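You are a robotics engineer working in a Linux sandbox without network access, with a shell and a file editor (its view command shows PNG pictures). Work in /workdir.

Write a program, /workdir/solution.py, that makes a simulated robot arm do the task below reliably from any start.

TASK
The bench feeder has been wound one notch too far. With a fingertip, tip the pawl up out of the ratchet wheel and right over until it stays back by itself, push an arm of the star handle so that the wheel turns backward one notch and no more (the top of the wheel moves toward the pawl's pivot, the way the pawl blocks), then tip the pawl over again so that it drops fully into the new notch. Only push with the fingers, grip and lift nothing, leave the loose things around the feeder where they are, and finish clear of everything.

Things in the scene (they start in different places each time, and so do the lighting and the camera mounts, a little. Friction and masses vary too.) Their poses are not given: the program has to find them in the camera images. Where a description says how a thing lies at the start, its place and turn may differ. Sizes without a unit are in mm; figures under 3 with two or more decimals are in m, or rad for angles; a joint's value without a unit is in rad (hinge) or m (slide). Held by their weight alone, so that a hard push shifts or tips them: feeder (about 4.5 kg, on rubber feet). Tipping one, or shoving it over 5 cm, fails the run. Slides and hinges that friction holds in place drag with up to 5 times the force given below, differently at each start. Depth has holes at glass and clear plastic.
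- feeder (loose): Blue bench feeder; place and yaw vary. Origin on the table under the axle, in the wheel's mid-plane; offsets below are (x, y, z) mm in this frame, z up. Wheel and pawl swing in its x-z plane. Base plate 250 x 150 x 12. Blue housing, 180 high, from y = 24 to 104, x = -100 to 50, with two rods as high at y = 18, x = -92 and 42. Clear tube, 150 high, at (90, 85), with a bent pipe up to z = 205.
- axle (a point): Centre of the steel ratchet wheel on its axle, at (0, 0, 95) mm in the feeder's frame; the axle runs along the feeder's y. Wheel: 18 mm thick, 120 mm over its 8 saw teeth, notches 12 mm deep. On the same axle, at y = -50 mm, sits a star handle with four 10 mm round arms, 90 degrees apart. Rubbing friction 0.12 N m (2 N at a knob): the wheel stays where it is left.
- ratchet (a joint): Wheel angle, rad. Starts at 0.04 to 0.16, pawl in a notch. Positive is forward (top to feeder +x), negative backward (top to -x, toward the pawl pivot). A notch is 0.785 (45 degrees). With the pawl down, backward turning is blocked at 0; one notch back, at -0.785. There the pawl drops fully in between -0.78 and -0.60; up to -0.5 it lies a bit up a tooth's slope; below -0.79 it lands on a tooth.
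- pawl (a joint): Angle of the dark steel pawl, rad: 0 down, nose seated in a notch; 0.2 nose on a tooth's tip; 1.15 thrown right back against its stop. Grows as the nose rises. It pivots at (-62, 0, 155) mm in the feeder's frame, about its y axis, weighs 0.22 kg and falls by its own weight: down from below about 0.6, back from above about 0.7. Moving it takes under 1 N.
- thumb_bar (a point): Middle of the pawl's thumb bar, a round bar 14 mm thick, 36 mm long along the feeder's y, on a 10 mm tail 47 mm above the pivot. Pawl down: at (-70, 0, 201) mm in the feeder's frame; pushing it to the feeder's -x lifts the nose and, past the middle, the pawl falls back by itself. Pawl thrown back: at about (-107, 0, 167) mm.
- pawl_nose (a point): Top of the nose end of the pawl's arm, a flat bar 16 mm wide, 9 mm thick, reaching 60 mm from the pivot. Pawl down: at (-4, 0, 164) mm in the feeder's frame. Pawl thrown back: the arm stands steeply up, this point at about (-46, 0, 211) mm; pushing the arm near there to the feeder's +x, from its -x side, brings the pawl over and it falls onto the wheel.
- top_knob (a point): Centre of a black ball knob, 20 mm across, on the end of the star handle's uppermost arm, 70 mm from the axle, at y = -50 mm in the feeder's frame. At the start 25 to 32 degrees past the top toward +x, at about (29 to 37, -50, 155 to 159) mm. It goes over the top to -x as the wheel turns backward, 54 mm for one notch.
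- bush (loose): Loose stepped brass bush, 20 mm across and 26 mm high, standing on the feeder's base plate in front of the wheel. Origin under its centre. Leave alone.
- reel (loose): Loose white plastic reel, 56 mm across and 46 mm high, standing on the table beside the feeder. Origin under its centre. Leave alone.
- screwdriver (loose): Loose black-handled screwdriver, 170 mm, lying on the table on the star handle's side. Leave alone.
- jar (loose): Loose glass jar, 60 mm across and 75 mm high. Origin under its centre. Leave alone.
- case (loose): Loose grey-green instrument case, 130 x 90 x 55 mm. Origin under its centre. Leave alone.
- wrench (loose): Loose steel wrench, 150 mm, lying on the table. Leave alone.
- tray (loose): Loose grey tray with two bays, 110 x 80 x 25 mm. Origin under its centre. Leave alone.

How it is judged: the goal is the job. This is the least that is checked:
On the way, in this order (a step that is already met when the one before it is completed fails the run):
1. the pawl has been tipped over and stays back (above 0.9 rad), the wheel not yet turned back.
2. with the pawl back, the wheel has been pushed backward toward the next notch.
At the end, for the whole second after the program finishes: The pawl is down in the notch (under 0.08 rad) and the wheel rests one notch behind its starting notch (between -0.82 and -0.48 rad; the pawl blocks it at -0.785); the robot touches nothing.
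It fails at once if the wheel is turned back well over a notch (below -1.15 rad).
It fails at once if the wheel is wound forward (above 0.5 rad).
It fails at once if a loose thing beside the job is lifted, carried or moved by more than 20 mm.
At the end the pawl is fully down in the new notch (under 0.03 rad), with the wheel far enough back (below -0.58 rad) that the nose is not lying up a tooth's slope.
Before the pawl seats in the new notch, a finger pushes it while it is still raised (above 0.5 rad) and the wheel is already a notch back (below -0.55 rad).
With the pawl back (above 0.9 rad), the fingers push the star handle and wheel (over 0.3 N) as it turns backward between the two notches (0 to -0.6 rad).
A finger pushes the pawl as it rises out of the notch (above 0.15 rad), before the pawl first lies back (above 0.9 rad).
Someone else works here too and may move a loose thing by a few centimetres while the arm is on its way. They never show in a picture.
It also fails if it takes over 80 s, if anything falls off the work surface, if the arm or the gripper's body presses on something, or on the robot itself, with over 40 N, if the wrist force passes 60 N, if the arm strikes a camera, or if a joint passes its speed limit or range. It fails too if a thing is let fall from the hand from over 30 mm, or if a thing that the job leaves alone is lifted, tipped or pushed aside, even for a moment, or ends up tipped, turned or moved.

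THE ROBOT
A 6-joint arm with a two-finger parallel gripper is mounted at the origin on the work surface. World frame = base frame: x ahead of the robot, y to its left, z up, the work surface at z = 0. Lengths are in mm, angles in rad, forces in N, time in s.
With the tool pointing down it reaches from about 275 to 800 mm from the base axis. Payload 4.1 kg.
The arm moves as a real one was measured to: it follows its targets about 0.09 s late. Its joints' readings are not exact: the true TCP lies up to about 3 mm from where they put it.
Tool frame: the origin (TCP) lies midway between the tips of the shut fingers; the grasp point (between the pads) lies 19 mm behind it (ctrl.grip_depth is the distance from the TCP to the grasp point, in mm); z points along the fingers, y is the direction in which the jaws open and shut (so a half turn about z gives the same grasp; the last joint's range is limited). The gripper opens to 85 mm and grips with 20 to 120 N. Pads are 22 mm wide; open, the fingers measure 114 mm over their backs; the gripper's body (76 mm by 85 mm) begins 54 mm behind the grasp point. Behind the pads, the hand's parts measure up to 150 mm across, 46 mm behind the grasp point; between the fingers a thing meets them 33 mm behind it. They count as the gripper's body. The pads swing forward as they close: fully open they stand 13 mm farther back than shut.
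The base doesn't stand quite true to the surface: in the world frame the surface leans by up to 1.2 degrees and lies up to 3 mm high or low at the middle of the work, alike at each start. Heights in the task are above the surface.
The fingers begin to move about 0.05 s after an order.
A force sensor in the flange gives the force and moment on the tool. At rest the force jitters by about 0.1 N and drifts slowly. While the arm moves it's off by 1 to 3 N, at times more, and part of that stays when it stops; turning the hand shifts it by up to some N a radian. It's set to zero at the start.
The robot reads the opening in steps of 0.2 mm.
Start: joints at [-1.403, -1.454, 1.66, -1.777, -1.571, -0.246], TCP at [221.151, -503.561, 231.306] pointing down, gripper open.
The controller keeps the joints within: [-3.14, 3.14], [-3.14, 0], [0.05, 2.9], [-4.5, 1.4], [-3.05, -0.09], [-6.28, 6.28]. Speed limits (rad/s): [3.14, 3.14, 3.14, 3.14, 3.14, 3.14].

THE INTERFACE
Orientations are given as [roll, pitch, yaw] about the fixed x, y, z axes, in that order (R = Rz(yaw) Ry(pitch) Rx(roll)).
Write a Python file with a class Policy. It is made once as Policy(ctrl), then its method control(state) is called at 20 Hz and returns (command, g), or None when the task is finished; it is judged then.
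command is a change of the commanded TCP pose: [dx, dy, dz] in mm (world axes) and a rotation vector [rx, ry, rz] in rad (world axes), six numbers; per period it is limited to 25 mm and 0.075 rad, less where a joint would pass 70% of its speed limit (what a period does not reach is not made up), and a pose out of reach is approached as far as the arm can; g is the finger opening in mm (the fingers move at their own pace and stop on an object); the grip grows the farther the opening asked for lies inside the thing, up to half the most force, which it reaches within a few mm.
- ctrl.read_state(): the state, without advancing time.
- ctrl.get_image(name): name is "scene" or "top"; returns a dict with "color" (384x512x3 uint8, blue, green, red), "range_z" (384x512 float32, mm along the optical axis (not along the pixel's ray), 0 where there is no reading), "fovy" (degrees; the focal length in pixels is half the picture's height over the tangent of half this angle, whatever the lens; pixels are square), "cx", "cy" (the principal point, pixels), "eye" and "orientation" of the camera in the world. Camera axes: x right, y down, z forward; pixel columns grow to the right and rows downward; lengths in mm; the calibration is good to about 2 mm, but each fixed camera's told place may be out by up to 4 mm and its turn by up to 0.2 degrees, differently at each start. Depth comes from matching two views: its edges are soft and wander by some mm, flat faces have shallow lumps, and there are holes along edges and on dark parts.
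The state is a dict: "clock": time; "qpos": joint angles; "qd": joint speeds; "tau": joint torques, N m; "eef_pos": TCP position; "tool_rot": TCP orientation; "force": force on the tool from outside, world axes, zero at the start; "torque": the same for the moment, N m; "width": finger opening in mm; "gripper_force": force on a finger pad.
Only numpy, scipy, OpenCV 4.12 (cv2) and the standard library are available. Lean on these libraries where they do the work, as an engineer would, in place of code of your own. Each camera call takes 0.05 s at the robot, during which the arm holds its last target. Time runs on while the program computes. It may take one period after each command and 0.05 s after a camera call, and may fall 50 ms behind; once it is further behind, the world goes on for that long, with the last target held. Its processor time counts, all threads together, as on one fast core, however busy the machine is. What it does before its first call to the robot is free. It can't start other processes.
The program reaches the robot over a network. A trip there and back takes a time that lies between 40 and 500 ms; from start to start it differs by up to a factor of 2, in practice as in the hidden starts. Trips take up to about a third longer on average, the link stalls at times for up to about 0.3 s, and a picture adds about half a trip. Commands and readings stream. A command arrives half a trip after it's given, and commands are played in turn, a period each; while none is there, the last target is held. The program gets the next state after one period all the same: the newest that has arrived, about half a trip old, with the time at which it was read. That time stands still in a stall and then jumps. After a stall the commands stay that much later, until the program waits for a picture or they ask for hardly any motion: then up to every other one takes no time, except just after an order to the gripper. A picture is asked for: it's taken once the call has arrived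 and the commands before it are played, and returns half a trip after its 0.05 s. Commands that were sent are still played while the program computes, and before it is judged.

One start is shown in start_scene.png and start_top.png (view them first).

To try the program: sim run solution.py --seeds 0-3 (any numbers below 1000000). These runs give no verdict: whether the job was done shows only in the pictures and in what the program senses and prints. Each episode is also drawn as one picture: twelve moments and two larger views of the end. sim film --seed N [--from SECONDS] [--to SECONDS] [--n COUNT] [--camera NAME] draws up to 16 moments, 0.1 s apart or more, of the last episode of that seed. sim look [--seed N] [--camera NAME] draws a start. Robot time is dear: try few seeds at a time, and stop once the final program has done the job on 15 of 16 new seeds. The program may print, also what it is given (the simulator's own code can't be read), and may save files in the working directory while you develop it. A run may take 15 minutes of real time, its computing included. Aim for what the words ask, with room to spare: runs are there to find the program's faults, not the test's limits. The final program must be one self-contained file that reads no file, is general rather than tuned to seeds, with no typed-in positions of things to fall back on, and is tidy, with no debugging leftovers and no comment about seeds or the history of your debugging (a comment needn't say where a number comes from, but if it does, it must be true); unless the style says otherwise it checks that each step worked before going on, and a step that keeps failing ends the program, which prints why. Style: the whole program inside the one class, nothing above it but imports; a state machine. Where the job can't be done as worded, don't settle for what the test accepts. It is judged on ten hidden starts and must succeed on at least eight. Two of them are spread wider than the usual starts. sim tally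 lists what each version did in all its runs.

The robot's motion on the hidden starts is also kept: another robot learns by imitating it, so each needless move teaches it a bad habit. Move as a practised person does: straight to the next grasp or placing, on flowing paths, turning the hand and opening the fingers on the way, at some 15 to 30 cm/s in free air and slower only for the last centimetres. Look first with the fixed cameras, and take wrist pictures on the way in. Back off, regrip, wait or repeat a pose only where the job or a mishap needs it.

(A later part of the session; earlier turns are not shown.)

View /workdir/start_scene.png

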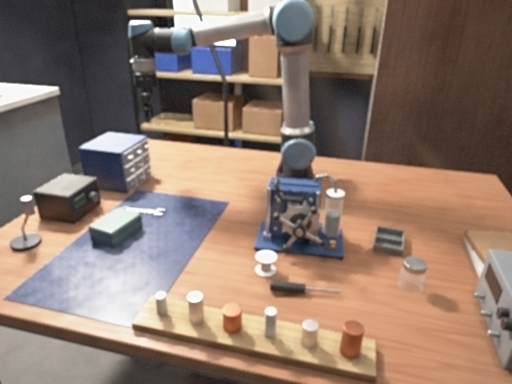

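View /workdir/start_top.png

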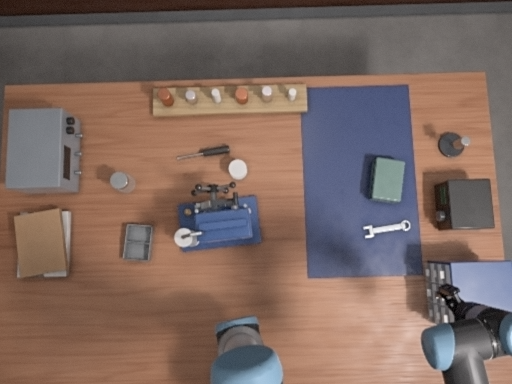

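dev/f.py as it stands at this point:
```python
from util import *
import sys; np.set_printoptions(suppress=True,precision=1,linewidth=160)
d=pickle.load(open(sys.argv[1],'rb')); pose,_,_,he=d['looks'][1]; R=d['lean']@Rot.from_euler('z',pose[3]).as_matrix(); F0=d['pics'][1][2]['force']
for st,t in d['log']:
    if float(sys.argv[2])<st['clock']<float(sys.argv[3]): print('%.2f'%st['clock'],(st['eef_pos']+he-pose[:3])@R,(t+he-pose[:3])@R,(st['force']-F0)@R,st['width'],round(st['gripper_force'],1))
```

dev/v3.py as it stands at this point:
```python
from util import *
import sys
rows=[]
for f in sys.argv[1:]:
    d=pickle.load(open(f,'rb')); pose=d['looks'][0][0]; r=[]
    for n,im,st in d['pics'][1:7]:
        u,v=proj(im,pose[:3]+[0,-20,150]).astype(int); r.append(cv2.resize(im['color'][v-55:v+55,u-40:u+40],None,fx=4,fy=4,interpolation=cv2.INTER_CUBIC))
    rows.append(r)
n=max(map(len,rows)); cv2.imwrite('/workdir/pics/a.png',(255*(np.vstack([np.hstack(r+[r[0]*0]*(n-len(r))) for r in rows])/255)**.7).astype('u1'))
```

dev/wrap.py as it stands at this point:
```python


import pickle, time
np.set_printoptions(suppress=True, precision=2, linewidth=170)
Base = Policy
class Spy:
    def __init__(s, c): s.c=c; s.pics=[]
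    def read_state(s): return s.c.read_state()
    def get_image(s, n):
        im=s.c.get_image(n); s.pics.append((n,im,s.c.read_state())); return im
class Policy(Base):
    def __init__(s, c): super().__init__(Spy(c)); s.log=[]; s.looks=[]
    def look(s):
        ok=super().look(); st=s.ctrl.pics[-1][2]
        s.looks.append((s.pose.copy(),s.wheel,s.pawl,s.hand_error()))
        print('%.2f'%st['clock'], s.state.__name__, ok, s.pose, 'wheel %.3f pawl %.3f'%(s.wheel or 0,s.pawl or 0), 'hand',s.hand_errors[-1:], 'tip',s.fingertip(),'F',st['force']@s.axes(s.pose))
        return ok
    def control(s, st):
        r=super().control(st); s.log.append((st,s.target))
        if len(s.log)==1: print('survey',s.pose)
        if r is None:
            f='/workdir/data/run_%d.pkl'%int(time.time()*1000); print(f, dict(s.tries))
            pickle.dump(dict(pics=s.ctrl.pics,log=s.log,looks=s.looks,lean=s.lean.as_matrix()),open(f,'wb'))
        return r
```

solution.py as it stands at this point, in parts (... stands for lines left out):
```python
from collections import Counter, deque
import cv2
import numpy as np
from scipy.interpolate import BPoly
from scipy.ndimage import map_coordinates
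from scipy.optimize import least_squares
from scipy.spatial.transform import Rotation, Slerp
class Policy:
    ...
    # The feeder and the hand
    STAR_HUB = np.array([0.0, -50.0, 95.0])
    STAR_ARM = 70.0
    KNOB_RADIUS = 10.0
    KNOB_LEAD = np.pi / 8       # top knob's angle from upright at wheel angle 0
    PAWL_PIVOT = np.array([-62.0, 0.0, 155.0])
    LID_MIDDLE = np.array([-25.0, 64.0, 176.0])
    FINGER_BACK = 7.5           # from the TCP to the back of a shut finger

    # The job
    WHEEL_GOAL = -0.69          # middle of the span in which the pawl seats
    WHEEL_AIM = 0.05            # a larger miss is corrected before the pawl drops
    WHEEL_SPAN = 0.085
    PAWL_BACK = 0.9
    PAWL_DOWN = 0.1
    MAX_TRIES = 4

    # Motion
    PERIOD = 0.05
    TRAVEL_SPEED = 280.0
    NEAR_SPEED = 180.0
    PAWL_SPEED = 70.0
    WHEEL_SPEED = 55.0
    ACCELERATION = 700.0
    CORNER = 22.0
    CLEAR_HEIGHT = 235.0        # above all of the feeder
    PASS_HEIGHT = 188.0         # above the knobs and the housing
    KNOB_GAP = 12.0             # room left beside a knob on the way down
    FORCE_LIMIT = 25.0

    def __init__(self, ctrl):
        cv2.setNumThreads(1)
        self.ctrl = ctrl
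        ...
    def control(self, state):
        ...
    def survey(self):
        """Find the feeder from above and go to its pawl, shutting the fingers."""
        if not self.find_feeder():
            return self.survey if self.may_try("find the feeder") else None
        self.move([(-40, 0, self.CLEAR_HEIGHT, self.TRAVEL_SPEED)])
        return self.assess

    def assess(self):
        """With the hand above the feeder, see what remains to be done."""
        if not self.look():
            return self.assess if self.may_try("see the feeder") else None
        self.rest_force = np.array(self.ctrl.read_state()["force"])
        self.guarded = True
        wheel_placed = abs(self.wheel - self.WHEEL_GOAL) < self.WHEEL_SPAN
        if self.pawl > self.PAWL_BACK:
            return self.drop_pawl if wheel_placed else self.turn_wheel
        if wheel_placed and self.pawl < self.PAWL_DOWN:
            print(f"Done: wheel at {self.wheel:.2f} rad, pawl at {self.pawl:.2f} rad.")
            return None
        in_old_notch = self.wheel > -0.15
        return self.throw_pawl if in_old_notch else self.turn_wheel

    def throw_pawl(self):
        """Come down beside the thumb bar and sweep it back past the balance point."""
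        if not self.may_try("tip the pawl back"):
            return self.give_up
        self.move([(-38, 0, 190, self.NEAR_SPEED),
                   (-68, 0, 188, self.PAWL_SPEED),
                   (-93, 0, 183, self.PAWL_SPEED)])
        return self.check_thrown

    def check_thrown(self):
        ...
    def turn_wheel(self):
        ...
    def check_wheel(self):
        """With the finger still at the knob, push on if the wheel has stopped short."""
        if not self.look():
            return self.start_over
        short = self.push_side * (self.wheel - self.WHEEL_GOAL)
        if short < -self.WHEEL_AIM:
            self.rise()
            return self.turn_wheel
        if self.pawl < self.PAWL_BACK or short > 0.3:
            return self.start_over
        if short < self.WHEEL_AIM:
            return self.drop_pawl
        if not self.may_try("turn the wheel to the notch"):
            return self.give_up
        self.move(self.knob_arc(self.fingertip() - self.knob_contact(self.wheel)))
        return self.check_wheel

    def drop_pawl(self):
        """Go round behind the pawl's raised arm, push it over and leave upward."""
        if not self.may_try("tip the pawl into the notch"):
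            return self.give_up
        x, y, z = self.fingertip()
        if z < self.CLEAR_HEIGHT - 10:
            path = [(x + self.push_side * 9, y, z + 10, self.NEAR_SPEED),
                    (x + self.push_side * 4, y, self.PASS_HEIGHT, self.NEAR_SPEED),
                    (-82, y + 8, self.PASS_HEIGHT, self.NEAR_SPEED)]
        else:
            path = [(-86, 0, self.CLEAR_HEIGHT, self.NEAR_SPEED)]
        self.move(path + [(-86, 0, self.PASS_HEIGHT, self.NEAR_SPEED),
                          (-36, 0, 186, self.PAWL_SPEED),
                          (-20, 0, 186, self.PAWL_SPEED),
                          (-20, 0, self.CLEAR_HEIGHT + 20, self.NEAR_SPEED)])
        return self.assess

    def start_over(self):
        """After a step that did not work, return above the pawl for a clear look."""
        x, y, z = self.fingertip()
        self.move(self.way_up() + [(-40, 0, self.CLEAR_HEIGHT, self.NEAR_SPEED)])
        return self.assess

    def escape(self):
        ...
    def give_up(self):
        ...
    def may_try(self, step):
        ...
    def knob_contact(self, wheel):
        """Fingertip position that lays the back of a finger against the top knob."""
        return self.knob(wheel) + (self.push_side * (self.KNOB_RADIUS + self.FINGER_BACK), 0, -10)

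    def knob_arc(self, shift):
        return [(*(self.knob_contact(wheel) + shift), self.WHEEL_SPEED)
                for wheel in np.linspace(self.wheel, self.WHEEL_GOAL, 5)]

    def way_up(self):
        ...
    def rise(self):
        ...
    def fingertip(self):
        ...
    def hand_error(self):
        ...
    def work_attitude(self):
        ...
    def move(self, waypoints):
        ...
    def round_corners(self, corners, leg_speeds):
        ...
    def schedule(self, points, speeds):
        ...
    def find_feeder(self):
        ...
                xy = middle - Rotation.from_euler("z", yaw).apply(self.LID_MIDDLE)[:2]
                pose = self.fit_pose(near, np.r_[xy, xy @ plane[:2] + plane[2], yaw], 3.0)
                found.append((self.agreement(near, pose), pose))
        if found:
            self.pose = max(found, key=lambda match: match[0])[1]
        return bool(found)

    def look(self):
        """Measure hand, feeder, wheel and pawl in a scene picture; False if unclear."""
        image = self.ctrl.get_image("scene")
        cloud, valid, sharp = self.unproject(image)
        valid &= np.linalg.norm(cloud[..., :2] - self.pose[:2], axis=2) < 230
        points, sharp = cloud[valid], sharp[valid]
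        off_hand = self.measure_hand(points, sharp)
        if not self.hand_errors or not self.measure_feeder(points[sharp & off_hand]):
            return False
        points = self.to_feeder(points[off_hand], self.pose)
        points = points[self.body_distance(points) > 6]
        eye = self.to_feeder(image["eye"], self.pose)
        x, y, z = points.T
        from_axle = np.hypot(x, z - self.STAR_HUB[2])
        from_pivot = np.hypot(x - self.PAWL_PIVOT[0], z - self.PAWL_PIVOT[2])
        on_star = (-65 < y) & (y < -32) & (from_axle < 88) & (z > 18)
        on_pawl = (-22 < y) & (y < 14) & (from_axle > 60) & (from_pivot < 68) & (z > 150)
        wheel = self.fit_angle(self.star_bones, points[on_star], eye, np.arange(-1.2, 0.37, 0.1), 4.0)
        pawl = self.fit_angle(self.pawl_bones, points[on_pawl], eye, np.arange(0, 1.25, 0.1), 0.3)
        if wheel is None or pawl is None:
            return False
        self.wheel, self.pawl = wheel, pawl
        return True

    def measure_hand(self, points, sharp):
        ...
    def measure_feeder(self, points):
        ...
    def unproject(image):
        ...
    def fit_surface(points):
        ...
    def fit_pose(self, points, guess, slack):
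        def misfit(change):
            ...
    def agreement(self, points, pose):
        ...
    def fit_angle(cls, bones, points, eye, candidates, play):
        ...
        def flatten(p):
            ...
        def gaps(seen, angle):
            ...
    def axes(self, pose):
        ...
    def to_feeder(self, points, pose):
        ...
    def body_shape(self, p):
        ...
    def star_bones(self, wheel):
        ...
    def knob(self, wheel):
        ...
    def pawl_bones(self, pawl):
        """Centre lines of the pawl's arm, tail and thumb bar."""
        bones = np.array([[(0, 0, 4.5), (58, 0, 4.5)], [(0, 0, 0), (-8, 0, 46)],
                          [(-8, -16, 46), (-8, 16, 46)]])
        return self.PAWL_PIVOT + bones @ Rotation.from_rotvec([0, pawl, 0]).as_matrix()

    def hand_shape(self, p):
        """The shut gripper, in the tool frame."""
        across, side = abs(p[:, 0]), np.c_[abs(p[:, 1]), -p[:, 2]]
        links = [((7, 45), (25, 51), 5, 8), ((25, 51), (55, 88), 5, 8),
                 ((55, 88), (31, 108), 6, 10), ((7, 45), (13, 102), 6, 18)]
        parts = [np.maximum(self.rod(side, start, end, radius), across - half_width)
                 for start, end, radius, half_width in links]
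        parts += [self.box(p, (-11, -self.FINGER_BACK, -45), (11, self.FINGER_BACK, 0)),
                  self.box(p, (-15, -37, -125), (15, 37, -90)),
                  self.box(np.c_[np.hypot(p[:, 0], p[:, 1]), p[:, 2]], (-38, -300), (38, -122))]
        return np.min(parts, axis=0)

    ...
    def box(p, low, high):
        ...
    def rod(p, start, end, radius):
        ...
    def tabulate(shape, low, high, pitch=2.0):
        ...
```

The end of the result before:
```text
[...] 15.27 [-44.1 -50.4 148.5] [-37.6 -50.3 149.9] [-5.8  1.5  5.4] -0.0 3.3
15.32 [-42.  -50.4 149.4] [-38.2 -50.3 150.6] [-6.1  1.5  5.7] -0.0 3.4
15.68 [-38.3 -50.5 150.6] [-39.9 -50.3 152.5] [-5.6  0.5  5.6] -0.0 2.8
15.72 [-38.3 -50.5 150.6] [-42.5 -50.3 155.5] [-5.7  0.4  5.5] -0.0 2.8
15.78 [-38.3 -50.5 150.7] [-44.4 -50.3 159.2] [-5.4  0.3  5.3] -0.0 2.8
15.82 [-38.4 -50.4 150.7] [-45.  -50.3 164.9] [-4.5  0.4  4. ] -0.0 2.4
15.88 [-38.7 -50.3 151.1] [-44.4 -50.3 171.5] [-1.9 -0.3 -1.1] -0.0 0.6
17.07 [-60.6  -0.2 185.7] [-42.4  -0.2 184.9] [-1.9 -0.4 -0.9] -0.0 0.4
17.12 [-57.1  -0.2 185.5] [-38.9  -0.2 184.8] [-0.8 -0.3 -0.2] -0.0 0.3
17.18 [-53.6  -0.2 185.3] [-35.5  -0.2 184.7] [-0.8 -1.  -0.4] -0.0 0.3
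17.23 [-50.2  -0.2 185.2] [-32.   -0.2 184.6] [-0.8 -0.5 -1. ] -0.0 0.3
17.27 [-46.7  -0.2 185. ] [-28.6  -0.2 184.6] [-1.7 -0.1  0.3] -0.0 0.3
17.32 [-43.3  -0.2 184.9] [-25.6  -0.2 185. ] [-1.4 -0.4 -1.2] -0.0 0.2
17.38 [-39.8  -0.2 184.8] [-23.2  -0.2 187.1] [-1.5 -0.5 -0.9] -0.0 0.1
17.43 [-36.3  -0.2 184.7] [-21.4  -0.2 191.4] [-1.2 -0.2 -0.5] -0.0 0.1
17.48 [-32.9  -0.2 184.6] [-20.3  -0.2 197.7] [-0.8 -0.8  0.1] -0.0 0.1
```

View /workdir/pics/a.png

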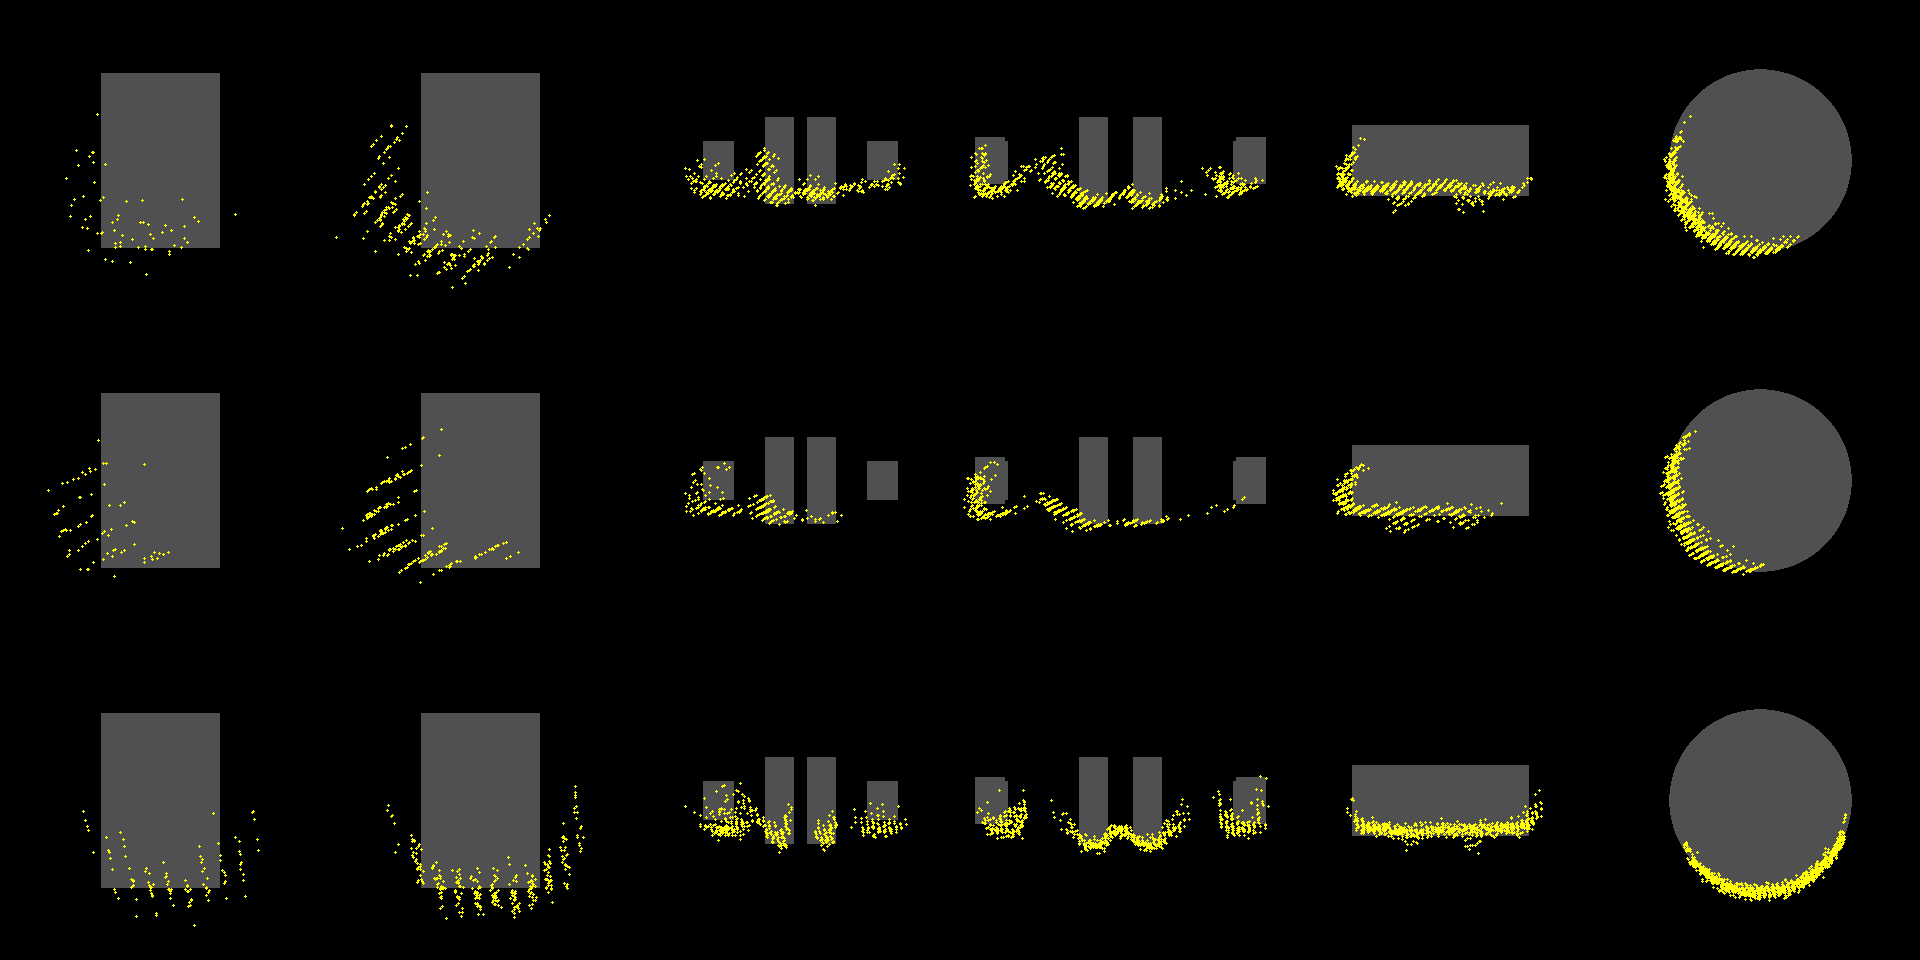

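```bash
cd /workdir; python3 - <<'E'
s=open('solution.py').read()
def sub(a,b,new):
    global s
    i=s.index(a); j=s.index(b,i); s=s[:i]+new+s[j:]
def rep(a,b):
    global s
    assert a in s,a; s=s.replace(a,b)
rep("FINGER_BACK = 7.5 ","FINGER_BACK = 13.5")
rep("    PAWL_BACK = 0.9\n","    PAWL_BACK = 0.72            # beyond this the pawl falls back by itself\n")
rep("""self.box(p, (-11, -self.FINGER_BACK, -45), (11, self.FINGER_BACK, 0)),""",
"""self.box(p, (-11, -10, -12), (11, 10, 0)),
                  self.box(p, (-11, -self.FINGER_BACK, -45), (11, self.FINGER_BACK, -10)),""")
rep("((7, 45), (25, 51), 5, 8), ((25, 51), (55, 88), 5, 8)","((7, 45), (25, 51), 5, 12), ((25, 51), (55, 88), 5, 12)")
rep("(31, 108), 6, 10)","(31, 108), 6, 12)")
rep("(-15, -37, -125), (15, 37, -90)","(-13, -38, -125), (13, 38, -90)")
rep("(-40, 0, self.CLEAR_HEIGHT, self.","(*self.LOOKOUT, self.")
rep("    PASS_HEIGHT =","    LOOKOUT = (-35.0, 0.0, CLEAR_HEIGHT)\n    PASS_HEIGHT =")
rep("(-38, 0, 190","(-35, 0, 190")
rep("(-82, y + 8","(-78, y + 8"); rep("(-86, 0,","(-82, 0,")
rep('''        """Fingertip position that lays the back of a finger against the top knob."""
        return self.knob(wheel) + (self.push_side * (self.KNOB_RADIUS + self.FINGER_BACK), 0, -10)
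''','''        """Fingertip position that lays the back of a finger against the top knob.

        The finger rises as the knob rolls on it, so that the two do not rub.
        """
        beside = self.push_side * (self.KNOB_RADIUS + self.FINGER_BACK)
        below = 15 + self.KNOB_RADIUS * abs(wheel - self.WHEEL_GOAL)
        return self.knob(wheel) + (beside, 0, -below)
''')
rep('''        if not self.look():
            return self.start_over
        short''','''        if not self.look(at_pawl=False):
            return self.start_over
        short''')
rep("def look(self):","def look(self, at_pawl=True):")
rep('''        pawl = self.fit_angle(self.pawl_bones, points[on_pawl], eye, np.arange(0, 1.25, 0.1), 0.3)
''','''        pawl = self.pawl
        if at_pawl:
            pawl = self.fit_angle(self.pawl_bones, points[on_pawl], eye, np.arange(0, 1.25, 0.1), 0.3)
''')
rep("(from_pivot < 68)","(from_pivot < 74)")
rep('''arm, tail and thumb bar."""
        bones = np.array([[(0, 0, 4.5), (58, 0, 4.5)], [(0, 0, 0), (-8, 0, 46)],
                          [(-8, -16, 46), (-8, 16, 46)]])''','''arm, nose, tail and thumb bar."""
        bones = np.array([[(0, 0, 4.5), (58, 0, 4.5)], [(58, 0, 4.5), (68, 0, -8)],
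                          [(0, 0, 0), (-8, 0, 46)], [(-8, -16, 46), (-8, 16, 46)]])''')
open('solution.py','w').write(s)
w=open('dev/wrap.py').read().replace("def look(s):","def look(s,**k):").replace("super().look()","super().look(**k)"); open('dev/wrap.py','w').write(w)
E
mkdir -p data/old; mv data/run* data/old; cat solution.py dev/wrap.py > dev/logged.py; sim run dev/logged.py --seeds 0-3;  for f in data/run*; do echo $f; python3 dev/f.py $f 3 19 | awk '$NF>1'; done; python3 dev/v3.py data/run*
```

View /workdir/pics/a.png

```text
seed 0: ran (12.76 s, 0.15 s of it while the program computed)
  peaks (forces smoothed over 0.04 s; joint_speed as a share of its limit): {'wrist_N': 11.31, 'joint_speed': 0.19}
  printed:
    survey [539.88 -43.98  -0.81   0.75]
    3.02 assess True [531.38 -43.63   2.77   0.76] wheel 0.125 pawl 0.014 hand [array([-6.84, -1.24,  3.42])] tip [-34.89  -2.23 234.86] F [-1.55  1.44 -0.23]
    4.73 check_thrown True [531.57 -43.76   3.23   0.76] wheel 0.129 pawl 0.907 hand [array([-7.83, -0.27,  1.92])] tip [-93.07   1.03 181.78] F [-1.42  1.53  0.  ]
    8.29 check_wheel True [531.52 -43.68   3.21   0.76] wheel -0.665 pawl 0.907 hand [array([-7.59,  0.23,  3.19])] tip [  3.08 -49.8  147.13] F [6.35 0.59 6.58]
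    11.31 assess True [531.15 -44.01   3.03   0.75] wheel -0.667 pawl 0.013 hand [array([-6.83, -0.42,  2.68])] tip [-19.4   -0.28 255.14] F [-2.13  1.93 -1.15]
    Done: wheel at -0.67 rad, pawl at 0.01 rad.
    /workdir/data/run_1799188698510.pkl {'tip the pawl back': 1, 'turn the wheel to the notch': 1, 'tip the pawl into the notch': 1}
seed 1: ran (12.76 s, 0.21 s of it while the program computed)
  peaks (forces smoothed over 0.04 s; joint_speed as a share of its limit): {'wrist_N': 9.65, 'joint_speed': 0.19}
  printed:
    survey [605.49 114.13  -1.65   1.88]
    3.48 assess True [606.49 110.25  -3.52   1.85] wheel 0.074 pawl 0.009 hand [array([-0.64, -0.42, -3.36])] tip [-31.22  -0.34 233.47] F [ 4.99 -2.21  0.12]
    5.08 check_thrown True [606.66 109.75  -3.24   1.85] wheel 0.071 pawl 0.907 hand [array([-0.33,  0.03, -5.79])] tip [-92.32  -0.39 181.5 ] F [ 4.71 -2.45  0.14]
    8.38 check_wheel True [606.89 110.36  -2.53   1.85] wheel -0.719 pawl 0.907 hand [array([-0.4 , -0.01, -4.49])] tip [  2.54 -49.66 146.25] F [ 7.41 -4.72  0.97]
    11.33 assess True [606.5  110.05  -3.17   1.85] wheel -0.711 pawl -0.015 hand [array([-0.45, -0.43, -4.53])] tip [-19.87  -0.29 255.65] F [ 4.15 -2.42 -0.24]
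    Done: wheel at -0.71 rad, pawl at -0.01 rad.
    /workdir/data/run_1799188698964.pkl {'tip the pawl back': 1, 'turn the wheel to the notch': 1, 'tip the pawl into the notch': 1}
seed 2: ran (12.89 s, 0.1 s of it while the program computed)
  peaks (forces smoothed over 0.04 s; joint_speed as a share of its limit): {'wrist_N': 9.66, 'joint_speed': 0.19}
  printed:
    survey [588.63  13.98  -0.3    1.05]
    3.12 assess True [581.32  19.21  -5.03   1.05] wheel 0.100 pawl -0.009 hand [array([-5.6 ,  1.15, -5.35])] tip [-37.7   -3.65 234.39] F [ 0.15 -0.01 -0.72]
    4.74 check_thrown True [581.78  19.96  -5.12   1.06] wheel 0.098 pawl 0.835 hand [array([-4.82,  2.43, -4.06])] tip [-93.13   0.77 183.75] F [0.88 0.02 0.31]
    8.07 check_wheel True [582.31  19.84  -5.16   1.06] wheel -0.634 pawl 0.835 hand [array([-5.02,  2.26, -4.86])] tip [  2.92 -49.47 146.91] F [4.78 0.15 4.67]
    8.59 check_wheel True [582.13  19.47  -5.3    1.06] wheel -0.704 pawl 0.835 hand [array([-4.98,  1.97, -4.64])] tip [ -0.2  -49.48 146.61] F [ 4.75 -0.35  3.91]
    11.47 assess True [581.97  19.75  -5.6    1.05] wheel -0.708 pawl 0.006 hand [array([-5.23,  1.75, -4.77])] tip [-20.21  -0.32 255.29] F [ 0.14  0.1  -0.06]
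    Done: wheel at -0.71 rad, pawl at 0.01 rad.
    /workdir/data/run_1799188699977.pkl {'tip the pawl back': 1, 'turn the wheel to the notch': 2, 'tip the pawl into the notch': 1}
seed 3: ran (13.86 s, 0.15 s of it while the program computed)
  peaks (forces smoothed over 0.04 s; joint_speed as a share of its limit): {'wrist_N': 11.08, 'joint_speed': 0.18}
  printed:
    survey [584.38 -38.29  -2.93   1.6 ]
    3.17 assess True [581.28 -38.6   -3.35   1.59] wheel 0.037 pawl 0.029 hand [array([-3.46, -1.31,  1.51])] tip [-35.99   0.   236.92] F [ 0.02  1.24 -1.03]
    4.90 check_thrown True [581.16 -38.96  -3.8    1.59] wheel 0.037 pawl 0.951 hand [array([-2.96,  0.22,  1.86])] tip [-91.88  -0.43 183.63] F [ 0.51  2.04 -0.65]
    8.26 check_wheel False [581.16 -38.96  -3.8    1.59] wheel 0.037 pawl 0.951 hand [array([-3.13, -0.6 , -3.45])] tip [  2.97 -50.04 145.22] F [6.93 1.84 4.6 ]
    9.88 assess True [580.93 -37.2   -3.79   1.59] wheel -0.685 pawl 1.126 hand [array([-3.58, -0.62, -0.03])] tip [-36.78   0.03 234.99] F [-0.18  1.1  -0.3 ]
    12.41 assess True [581.09 -38.41  -3.5    1.6 ] wheel -0.677 pawl 0.041 hand [array([-3.52, -0.76,  2.17])] tip [-18.82   0.38 255.15] F [-0.5   1.11 -1.02]
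    Done: wheel at -0.68 rad, pawl at 0.04 rad.
    /workdir/data/run_1799188699973.pkl {'tip the pawl back': 1, 'turn the wheel to the notch': 1, 'tip the pawl into the notch': 1}
seed 0 drawn, picture: /workdir/pics/film_17_0.png
seed 1 drawn, picture: /workdir/pics/film_17_1.png
seed 2 drawn, picture: /workdir/pics/film_17_2.png
seed 3 drawn, picture: /workdir/pics/film_17_3.png
4 run
data/run_1799188698510.pkl
7.03 [ 57.3 -49.9 133.9] [ 40.7 -50.  142. ] [ 8.5 -1.5 -2.3] -0.0 4.1
7.08 [ 55.3 -49.9 135.2] [ 38.2 -50.  143. ] [ 9.9 -0.5  0.1] -0.0 4.7
7.13 [ 53.1 -50.  136.6] [ 35.6 -50.  143.9] [10.   0.2  1.5] -0.0 4.8
7.18 [ 50.8 -50.  138. ] [ 33.  -50.  144.6] [10.5 -0.2  1.8] -0.0 4.9
7.23 [ 48.4 -50.  139.3] [ 30.4 -50.  145.3] [11.  -0.4  1.4] -0.0 4.9
7.28 [ 46.  -50.1 140.6] [ 27.8 -50.  145.9] [10.5 -1.1  2. ] -0.0 4.8
7.33 [ 43.5 -50.1 141.7] [ 25.1 -50.  146.4] [ 9.7 -1.   2.1] -0.0 4.8
7.38 [ 41.  -50.  142.8] [ 22.4 -50.  146.8] [ 9.9 -1.   2.8] -0.0 4.8
7.43 [ 38.5 -50.1 143.7] [ 19.8 -50.  147.1] [ 9.8 -0.9  2.9] -0.0 4.8
7.48 [ 36.  -50.1 144.7] [ 17.1 -50.  147.3] [10.3 -0.8  3.3] -0.0 4.7
7.53 [ 33.4 -50.1 145.5] [ 14.3 -50.  147.4] [10.6 -0.5  4. ] -0.0 4.7
7.58 [ 30.7 -50.1 146.1] [ 11.6 -50.  147.4] [10.5 -0.8  4.1] -0.0 4.7
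7.63 [ 28.1 -50.2 146.8] [  8.9 -50.  147.2] [ 9.9 -0.3  4.8] -0.0 4.6
7.68 [ 25.4 -50.2 147.3] [  6.2 -50.  147.1] [ 9.4 -0.1  5.6] -0.0 4.6
7.73 [ 22.7 -50.2 147.7] [  3.8 -50.  147. ] [10.   0.1  5.7] -0.0 4.5
7.78 [ 20.1 -50.3 148. ] [  3.  -50.  146.9] [10.1 -0.1  5.9] -0.0 4.4
7.83 [ 17.4 -50.3 148.2] [  3.  -50.  146.9] [ 9.1 -0.2  7.4] -0.0 4.3
7.88 [ 14.6 -50.3 148.3] [  3.  -50.  146.9] [ 8.7 -0.4  8.2] -0.0 4.2
7.93 [ 11.9 -50.3 148.3] [  3.6 -50.  147.6] [ 9.2 -0.1  7.8] -0.0 4.1
8.34 [  3.8 -50.4 147.8] [  5.2 -50.  149.4] [ 7.8 -0.7  7.3] -0.0 3.6
8.39 [  3.8 -50.4 147.8] [  7.9 -50.  152.4] [ 7.6 -1.   7. ] -0.0 3.6
8.44 [  3.8 -50.4 147.8] [  9.7 -50.  156.1] [ 7.7 -0.7  7. ] -0.0 3.6
8.49 [  3.8 -50.4 147.8] [ 10.4 -50.  161.7] [ 7.9 -1.1  6.8] -0.0 3.6
8.54 [  3.8 -50.3 147.8] [ 10.  -50.  168.9] [ 7.7 -1.   6.8] -0.0 3.6
8.59 [  4.  -50.2 148. ] [  8.9 -50.  175.1] [ 5.4 -1.1  3. ] -0.0 2.6
data/run_1799188698964.pkl
4.78 [-84.6  -0.4 183. ] [-92.3  -0.4 181.5] [ 3.6 -0.5 -2.8] -0.0 1.7
7.23 [ 54.5 -50.  136.1] [ 41.1 -50.  141.9] [5.6 0.8 4.5] -0.0 3.1
7.28 [ 52.2 -50.1 137.4] [ 38.5 -50.  142.9] [6.3 1.8 6.4] -0.0 3.5
7.33 [ 49.8 -50.2 138.7] [ 35.9 -50.  143.8] [6.6 2.1 7.1] -0.0 3.4
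7.38 [ 47.4 -50.2 140. ] [ 33.3 -50.  144.6] [5.5 2.  6.9] -0.0 3.2
7.43 [ 44.9 -50.2 141.2] [ 30.7 -50.  145.3] [5.8 1.6 6.4] -0.0 2.9
7.48 [ 42.3 -50.2 142.3] [ 28.  -50.  145.9] [5.6 1.5 6.4] -0.0 2.7
7.53 [ 39.7 -50.2 143.3] [ 25.3 -50.  146.4] [5.  1.4 5.7] -0.0 2.6
7.58 [ 37.1 -50.2 144.2] [ 22.6 -50.  146.8] [4.4 0.6 5.4] -0.0 2.3
7.63 [ 34.5 -50.2 145. ] [ 19.9 -50.  147.1] [ 3.9 -0.2  5. ] -0.0 2.2
7.68 [ 31.8 -50.2 145.7] [ 17.2 -50.  147.3] [ 2.9 -0.4  4.8] -0.0 2.0
7.73 [ 29.1 -50.2 146.3] [ 14.5 -50.  147.4] [ 3.4 -0.6  5.1] -0.0 1.9
7.78 [ 26.4 -50.2 146.8] [ 11.7 -50.  147.4] [ 2.6 -0.5  4.8] -0.0 1.8
7.83 [ 23.7 -50.3 147.2] [  9.  -50.  147.3] [ 3.4 -0.4  4.3] -0.0 1.7
7.88 [ 20.9 -50.3 147.5] [  6.3 -50.  147.1] [ 2.6 -1.1  3.5] -0.0 1.6
7.93 [ 18.2 -50.3 147.7] [  3.9 -50.  147. ] [ 2.2 -1.1  3.8] -0.0 1.5
7.98 [ 15.5 -50.3 147.8] [  3.  -50.  146.9] [ 2.  -1.6  4. ] -0.0 1.4
8.03 [ 12.7 -50.3 147.8] [  3.  -50.  146.9] [ 2.6 -1.3  3.1] -0.0 1.4
8.08 [ 10.  -50.3 147.7] [  3.  -50.  146.9] [ 2.7 -1.8  3.1] -0.0 1.3
8.13 [  7.3 -50.3 147.5] [  3.6 -50.  147.6] [ 2.6 -2.6  2.2] -0.0 1.3
8.48 [  3.3 -50.2 147.1] [  5.2 -50.  149.4] [ 2.2 -2.5  0.6] -0.0 1.2
8.53 [  3.3 -50.2 147.1] [  7.9 -50.  152.4] [ 2.2 -2.4  0.9] -0.0 1.2
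8.58 [  3.3 -50.2 147.1] [  9.7 -50.  156.1] [ 2.3 -2.4  0.7] -0.0 1.2
data/run_1799188699973.pkl
7.09 [ 53.2 -49.9 137. ] [ 35.7 -50.  143.9] [ 7.2 -0.2 -0.5] -0.0 4.1
7.15 [ 51.  -50.  137.9] [ 33.1 -50.  144.7] [10.4  0.   2.6] -0.0 5.2
7.20 [ 48.7 -50.  139.1] [ 30.5 -50.  145.4] [10.6  0.8  4.5] -0.0 5.3
7.24 [ 46.7 -50.1 140.2] [ 27.8 -50.  146. ] [10.1  0.4  4. ] -0.0 5.2
7.30 [ 43.8 -50.1 141.5] [ 25.2 -50.  146.5] [10.1  1.6  4. ] -0.0 5.0
7.35 [ 41.3 -50.1 142.6] [ 22.5 -50.  146.9] [9.8 1.8 4.5] -0.0 4.9
7.40 [ 38.7 -50.1 143.6] [ 19.8 -50.  147.2] [9.9 1.6 4.7] -0.0 4.9
7.44 [ 36.6 -50.1 144.3] [ 17.1 -50.  147.4] [9.6 2.  4.8] -0.0 4.8
7.50 [ 33.5 -50.1 145.3] [ 14.4 -50.  147.5] [9.1 0.7 5.3] -0.0 4.7
7.54 [ 31.3 -50.2 145.9] [ 11.7 -50.  147.4] [9.3 0.8 5.7] -0.0 4.6
7.59 [ 28.6 -50.2 146.5] [  9.  -50.  147.3] [8.5 1.  6.1] -0.0 4.5
7.64 [ 25.9 -50.2 147. ] [  6.2 -50.  147.1] [8.7 1.3 6. ] -0.0 4.4
7.70 [ 22.8 -50.2 147.4] [  3.9 -50.  147. ] [8.5 1.1 6.6] -0.0 4.3
7.75 [ 20.  -50.2 147.7] [  3.  -50.  146.9] [8.6 1.3 6.2] -0.0 4.2
7.79 [ 17.8 -50.2 147.9] [  3.  -50.  146.9] [8.2 1.5 6.4] -0.0 4.1
7.85 [ 14.6 -50.3 148. ] [  3.  -50.  146.9] [7.4 1.  7.1] -0.0 4.0
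7.90 [ 11.8 -50.3 148. ] [  3.  -50.  147.8] [7.4 1.2 7.4] -0.0 3.9
8.31 [  3.7 -50.3 147.4] [  3.  -50.  150.4] [6.7 0.4 5.4] -0.0 3.5
8.37 [  3.8 -50.3 147.4] [  3.  -50.  154.7] [6.5 0.3 5.3] -0.0 3.5
8.41 [  3.8 -50.3 147.4] [  3.  -50.  160.7] [ 6.5 -0.   5.3] -0.0 3.5
8.47 [  3.8 -50.3 147.4] [  3.  -50.  168.5] [6.6 0.2 5.4] -0.0 3.5
8.51 [  3.8 -50.3 147.4] [  3.  -50.  177.4] [6.3 0.1 5.1] -0.0 3.5
8.57 [  3.8 -50.1 147.7] [  3.  -50.  186.3] [ 6.4 -0.9  0. ] -0.0 3.2
8.62 [  3.8 -49.8 148.7] [  3.  -50.  195.3] [ 5.8 -0.6 -6.8] -0.0 2.7
8.67 [  3.8 -49.6 151.3] [  3.  -50.  204.2] [ 5.3  0.4 -5.9] -0.0 2.5
8.72 [  3.7 -49.5 155.9] [  3.  -50.  213.1] [ 3.2  0.7 -3.9] -0.0 1.3
data/run_1799188699977.pkl
6.89 [ 54.9 -49.9 135.2] [ 41.2 -50.  141.8] [ 4.7 -0.6 -1.3] -0.0 2.2
6.94 [ 52.9 -50.  136.4] [ 38.6 -50.  142.8] [ 6.9 -0.   1.5] -0.0 2.9
6.99 [ 50.6 -50.  137.8] [ 36.1 -50.  143.7] [ 6.5 -0.1  2.8] -0.0 3.1
7.04 [ 48.3 -50.  139.2] [ 33.4 -50.  144.6] [6.9 0.3 2.8] -0.0 3.2
7.09 [ 45.8 -50.  140.4] [ 30.8 -50.  145.3] [6.6 0.4 3.1] -0.0 3.2
7.14 [ 43.4 -50.  141.6] [ 28.1 -50.  145.9] [8.1 0.1 4.3] -0.0 3.3
7.19 [ 40.9 -50.  142.7] [ 25.4 -50.  146.4] [7.4 1.1 5. ] -0.0 3.4
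7.24 [ 38.4 -50.  143.8] [ 22.7 -50.  146.8] [6.9 1.4 5.5] -0.0 3.4
7.29 [ 35.8 -50.  144.7] [ 20.  -50.  147.1] [6.8 1.7 6.4] -0.0 3.4
7.34 [ 33.1 -50.  145.5] [ 17.3 -50.  147.3] [7.4 2.9 6.2] -0.0 3.4
7.39 [ 30.5 -50.  146.2] [ 14.5 -50.  147.4] [7.7 2.4 7. ] -0.0 3.4
7.44 [ 27.8 -50.  146.8] [ 11.8 -50.  147.4] [6.6 1.7 7.2] -0.0 3.1
7.49 [ 25.1 -50.1 147.3] [  9.  -50.  147.3] [6.8 1.7 6.8] -0.0 3.0
7.54 [ 22.3 -50.1 147.7] [  6.3 -50.  147.1] [5.9 1.1 6.2] -0.0 2.9
7.59 [ 19.6 -50.1 147.9] [  3.9 -50.  147. ] [5.9 0.6 7. ] -0.0 2.7
7.64 [ 16.8 -50.1 148. ] [  3.  -50.  146.9] [5.7 0.7 6.3] -0.0 2.6
7.69 [ 14.  -50.1 148.1] [  3.  -50.  146.9] [5.2 0.6 5.4] -0.0 2.5
7.74 [ 11.2 -50.1 148. ] [  3.  -50.  146.9] [5.3 0.3 5.4] -0.0 2.4
7.79 [  8.5 -50.1 147.8] [  2.2 -50.  146.8] [5.6 1.  4.8] -0.0 2.3
8.12 [  3.5 -50.1 147.5] [  0.1 -50.  146.6] [4.6 0.2 5.4] -0.0 2.1
8.17 [  3.5 -50.1 147.5] [ -0.8 -50.  146.4] [ 4.3 -0.1  5.4] -0.0 2.0
8.22 [  3.5 -50.1 147.5] [ -0.8 -50.  146.4] [ 4.3 -0.1  5.2] -0.0 2.0
8.27 [  3.4 -50.1 147.5] [ -0.8 -50.  146.4] [4.9 0.1 5.1] -0.0 2.1
8.32 [  2.9 -50.1 147.4] [ -0.2 -50.  147.1] [ 5.3 -0.2  5. ] -0.0 2.2
8.64 [ -0.3 -50.1 146.9] [  1.6 -50.  149. ] [ 4.3 -0.4  4.7] -0.0 2.0
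8.69 [ -0.3 -50.1 146.9] [  4.2 -50.  152. ] [ 4.3 -0.1  4.7] -0.0 2.0
8.74 [ -0.3 -50.1 147. ] [  6.  -50.  155.8] [ 4.6 -0.2  4.6] -0.0 2.0
8.79 [ -0.2 -50.1 147. ] [  6.7 -50.  161.7] [ 4.2 -0.4  4.5] -0.0 1.9
```

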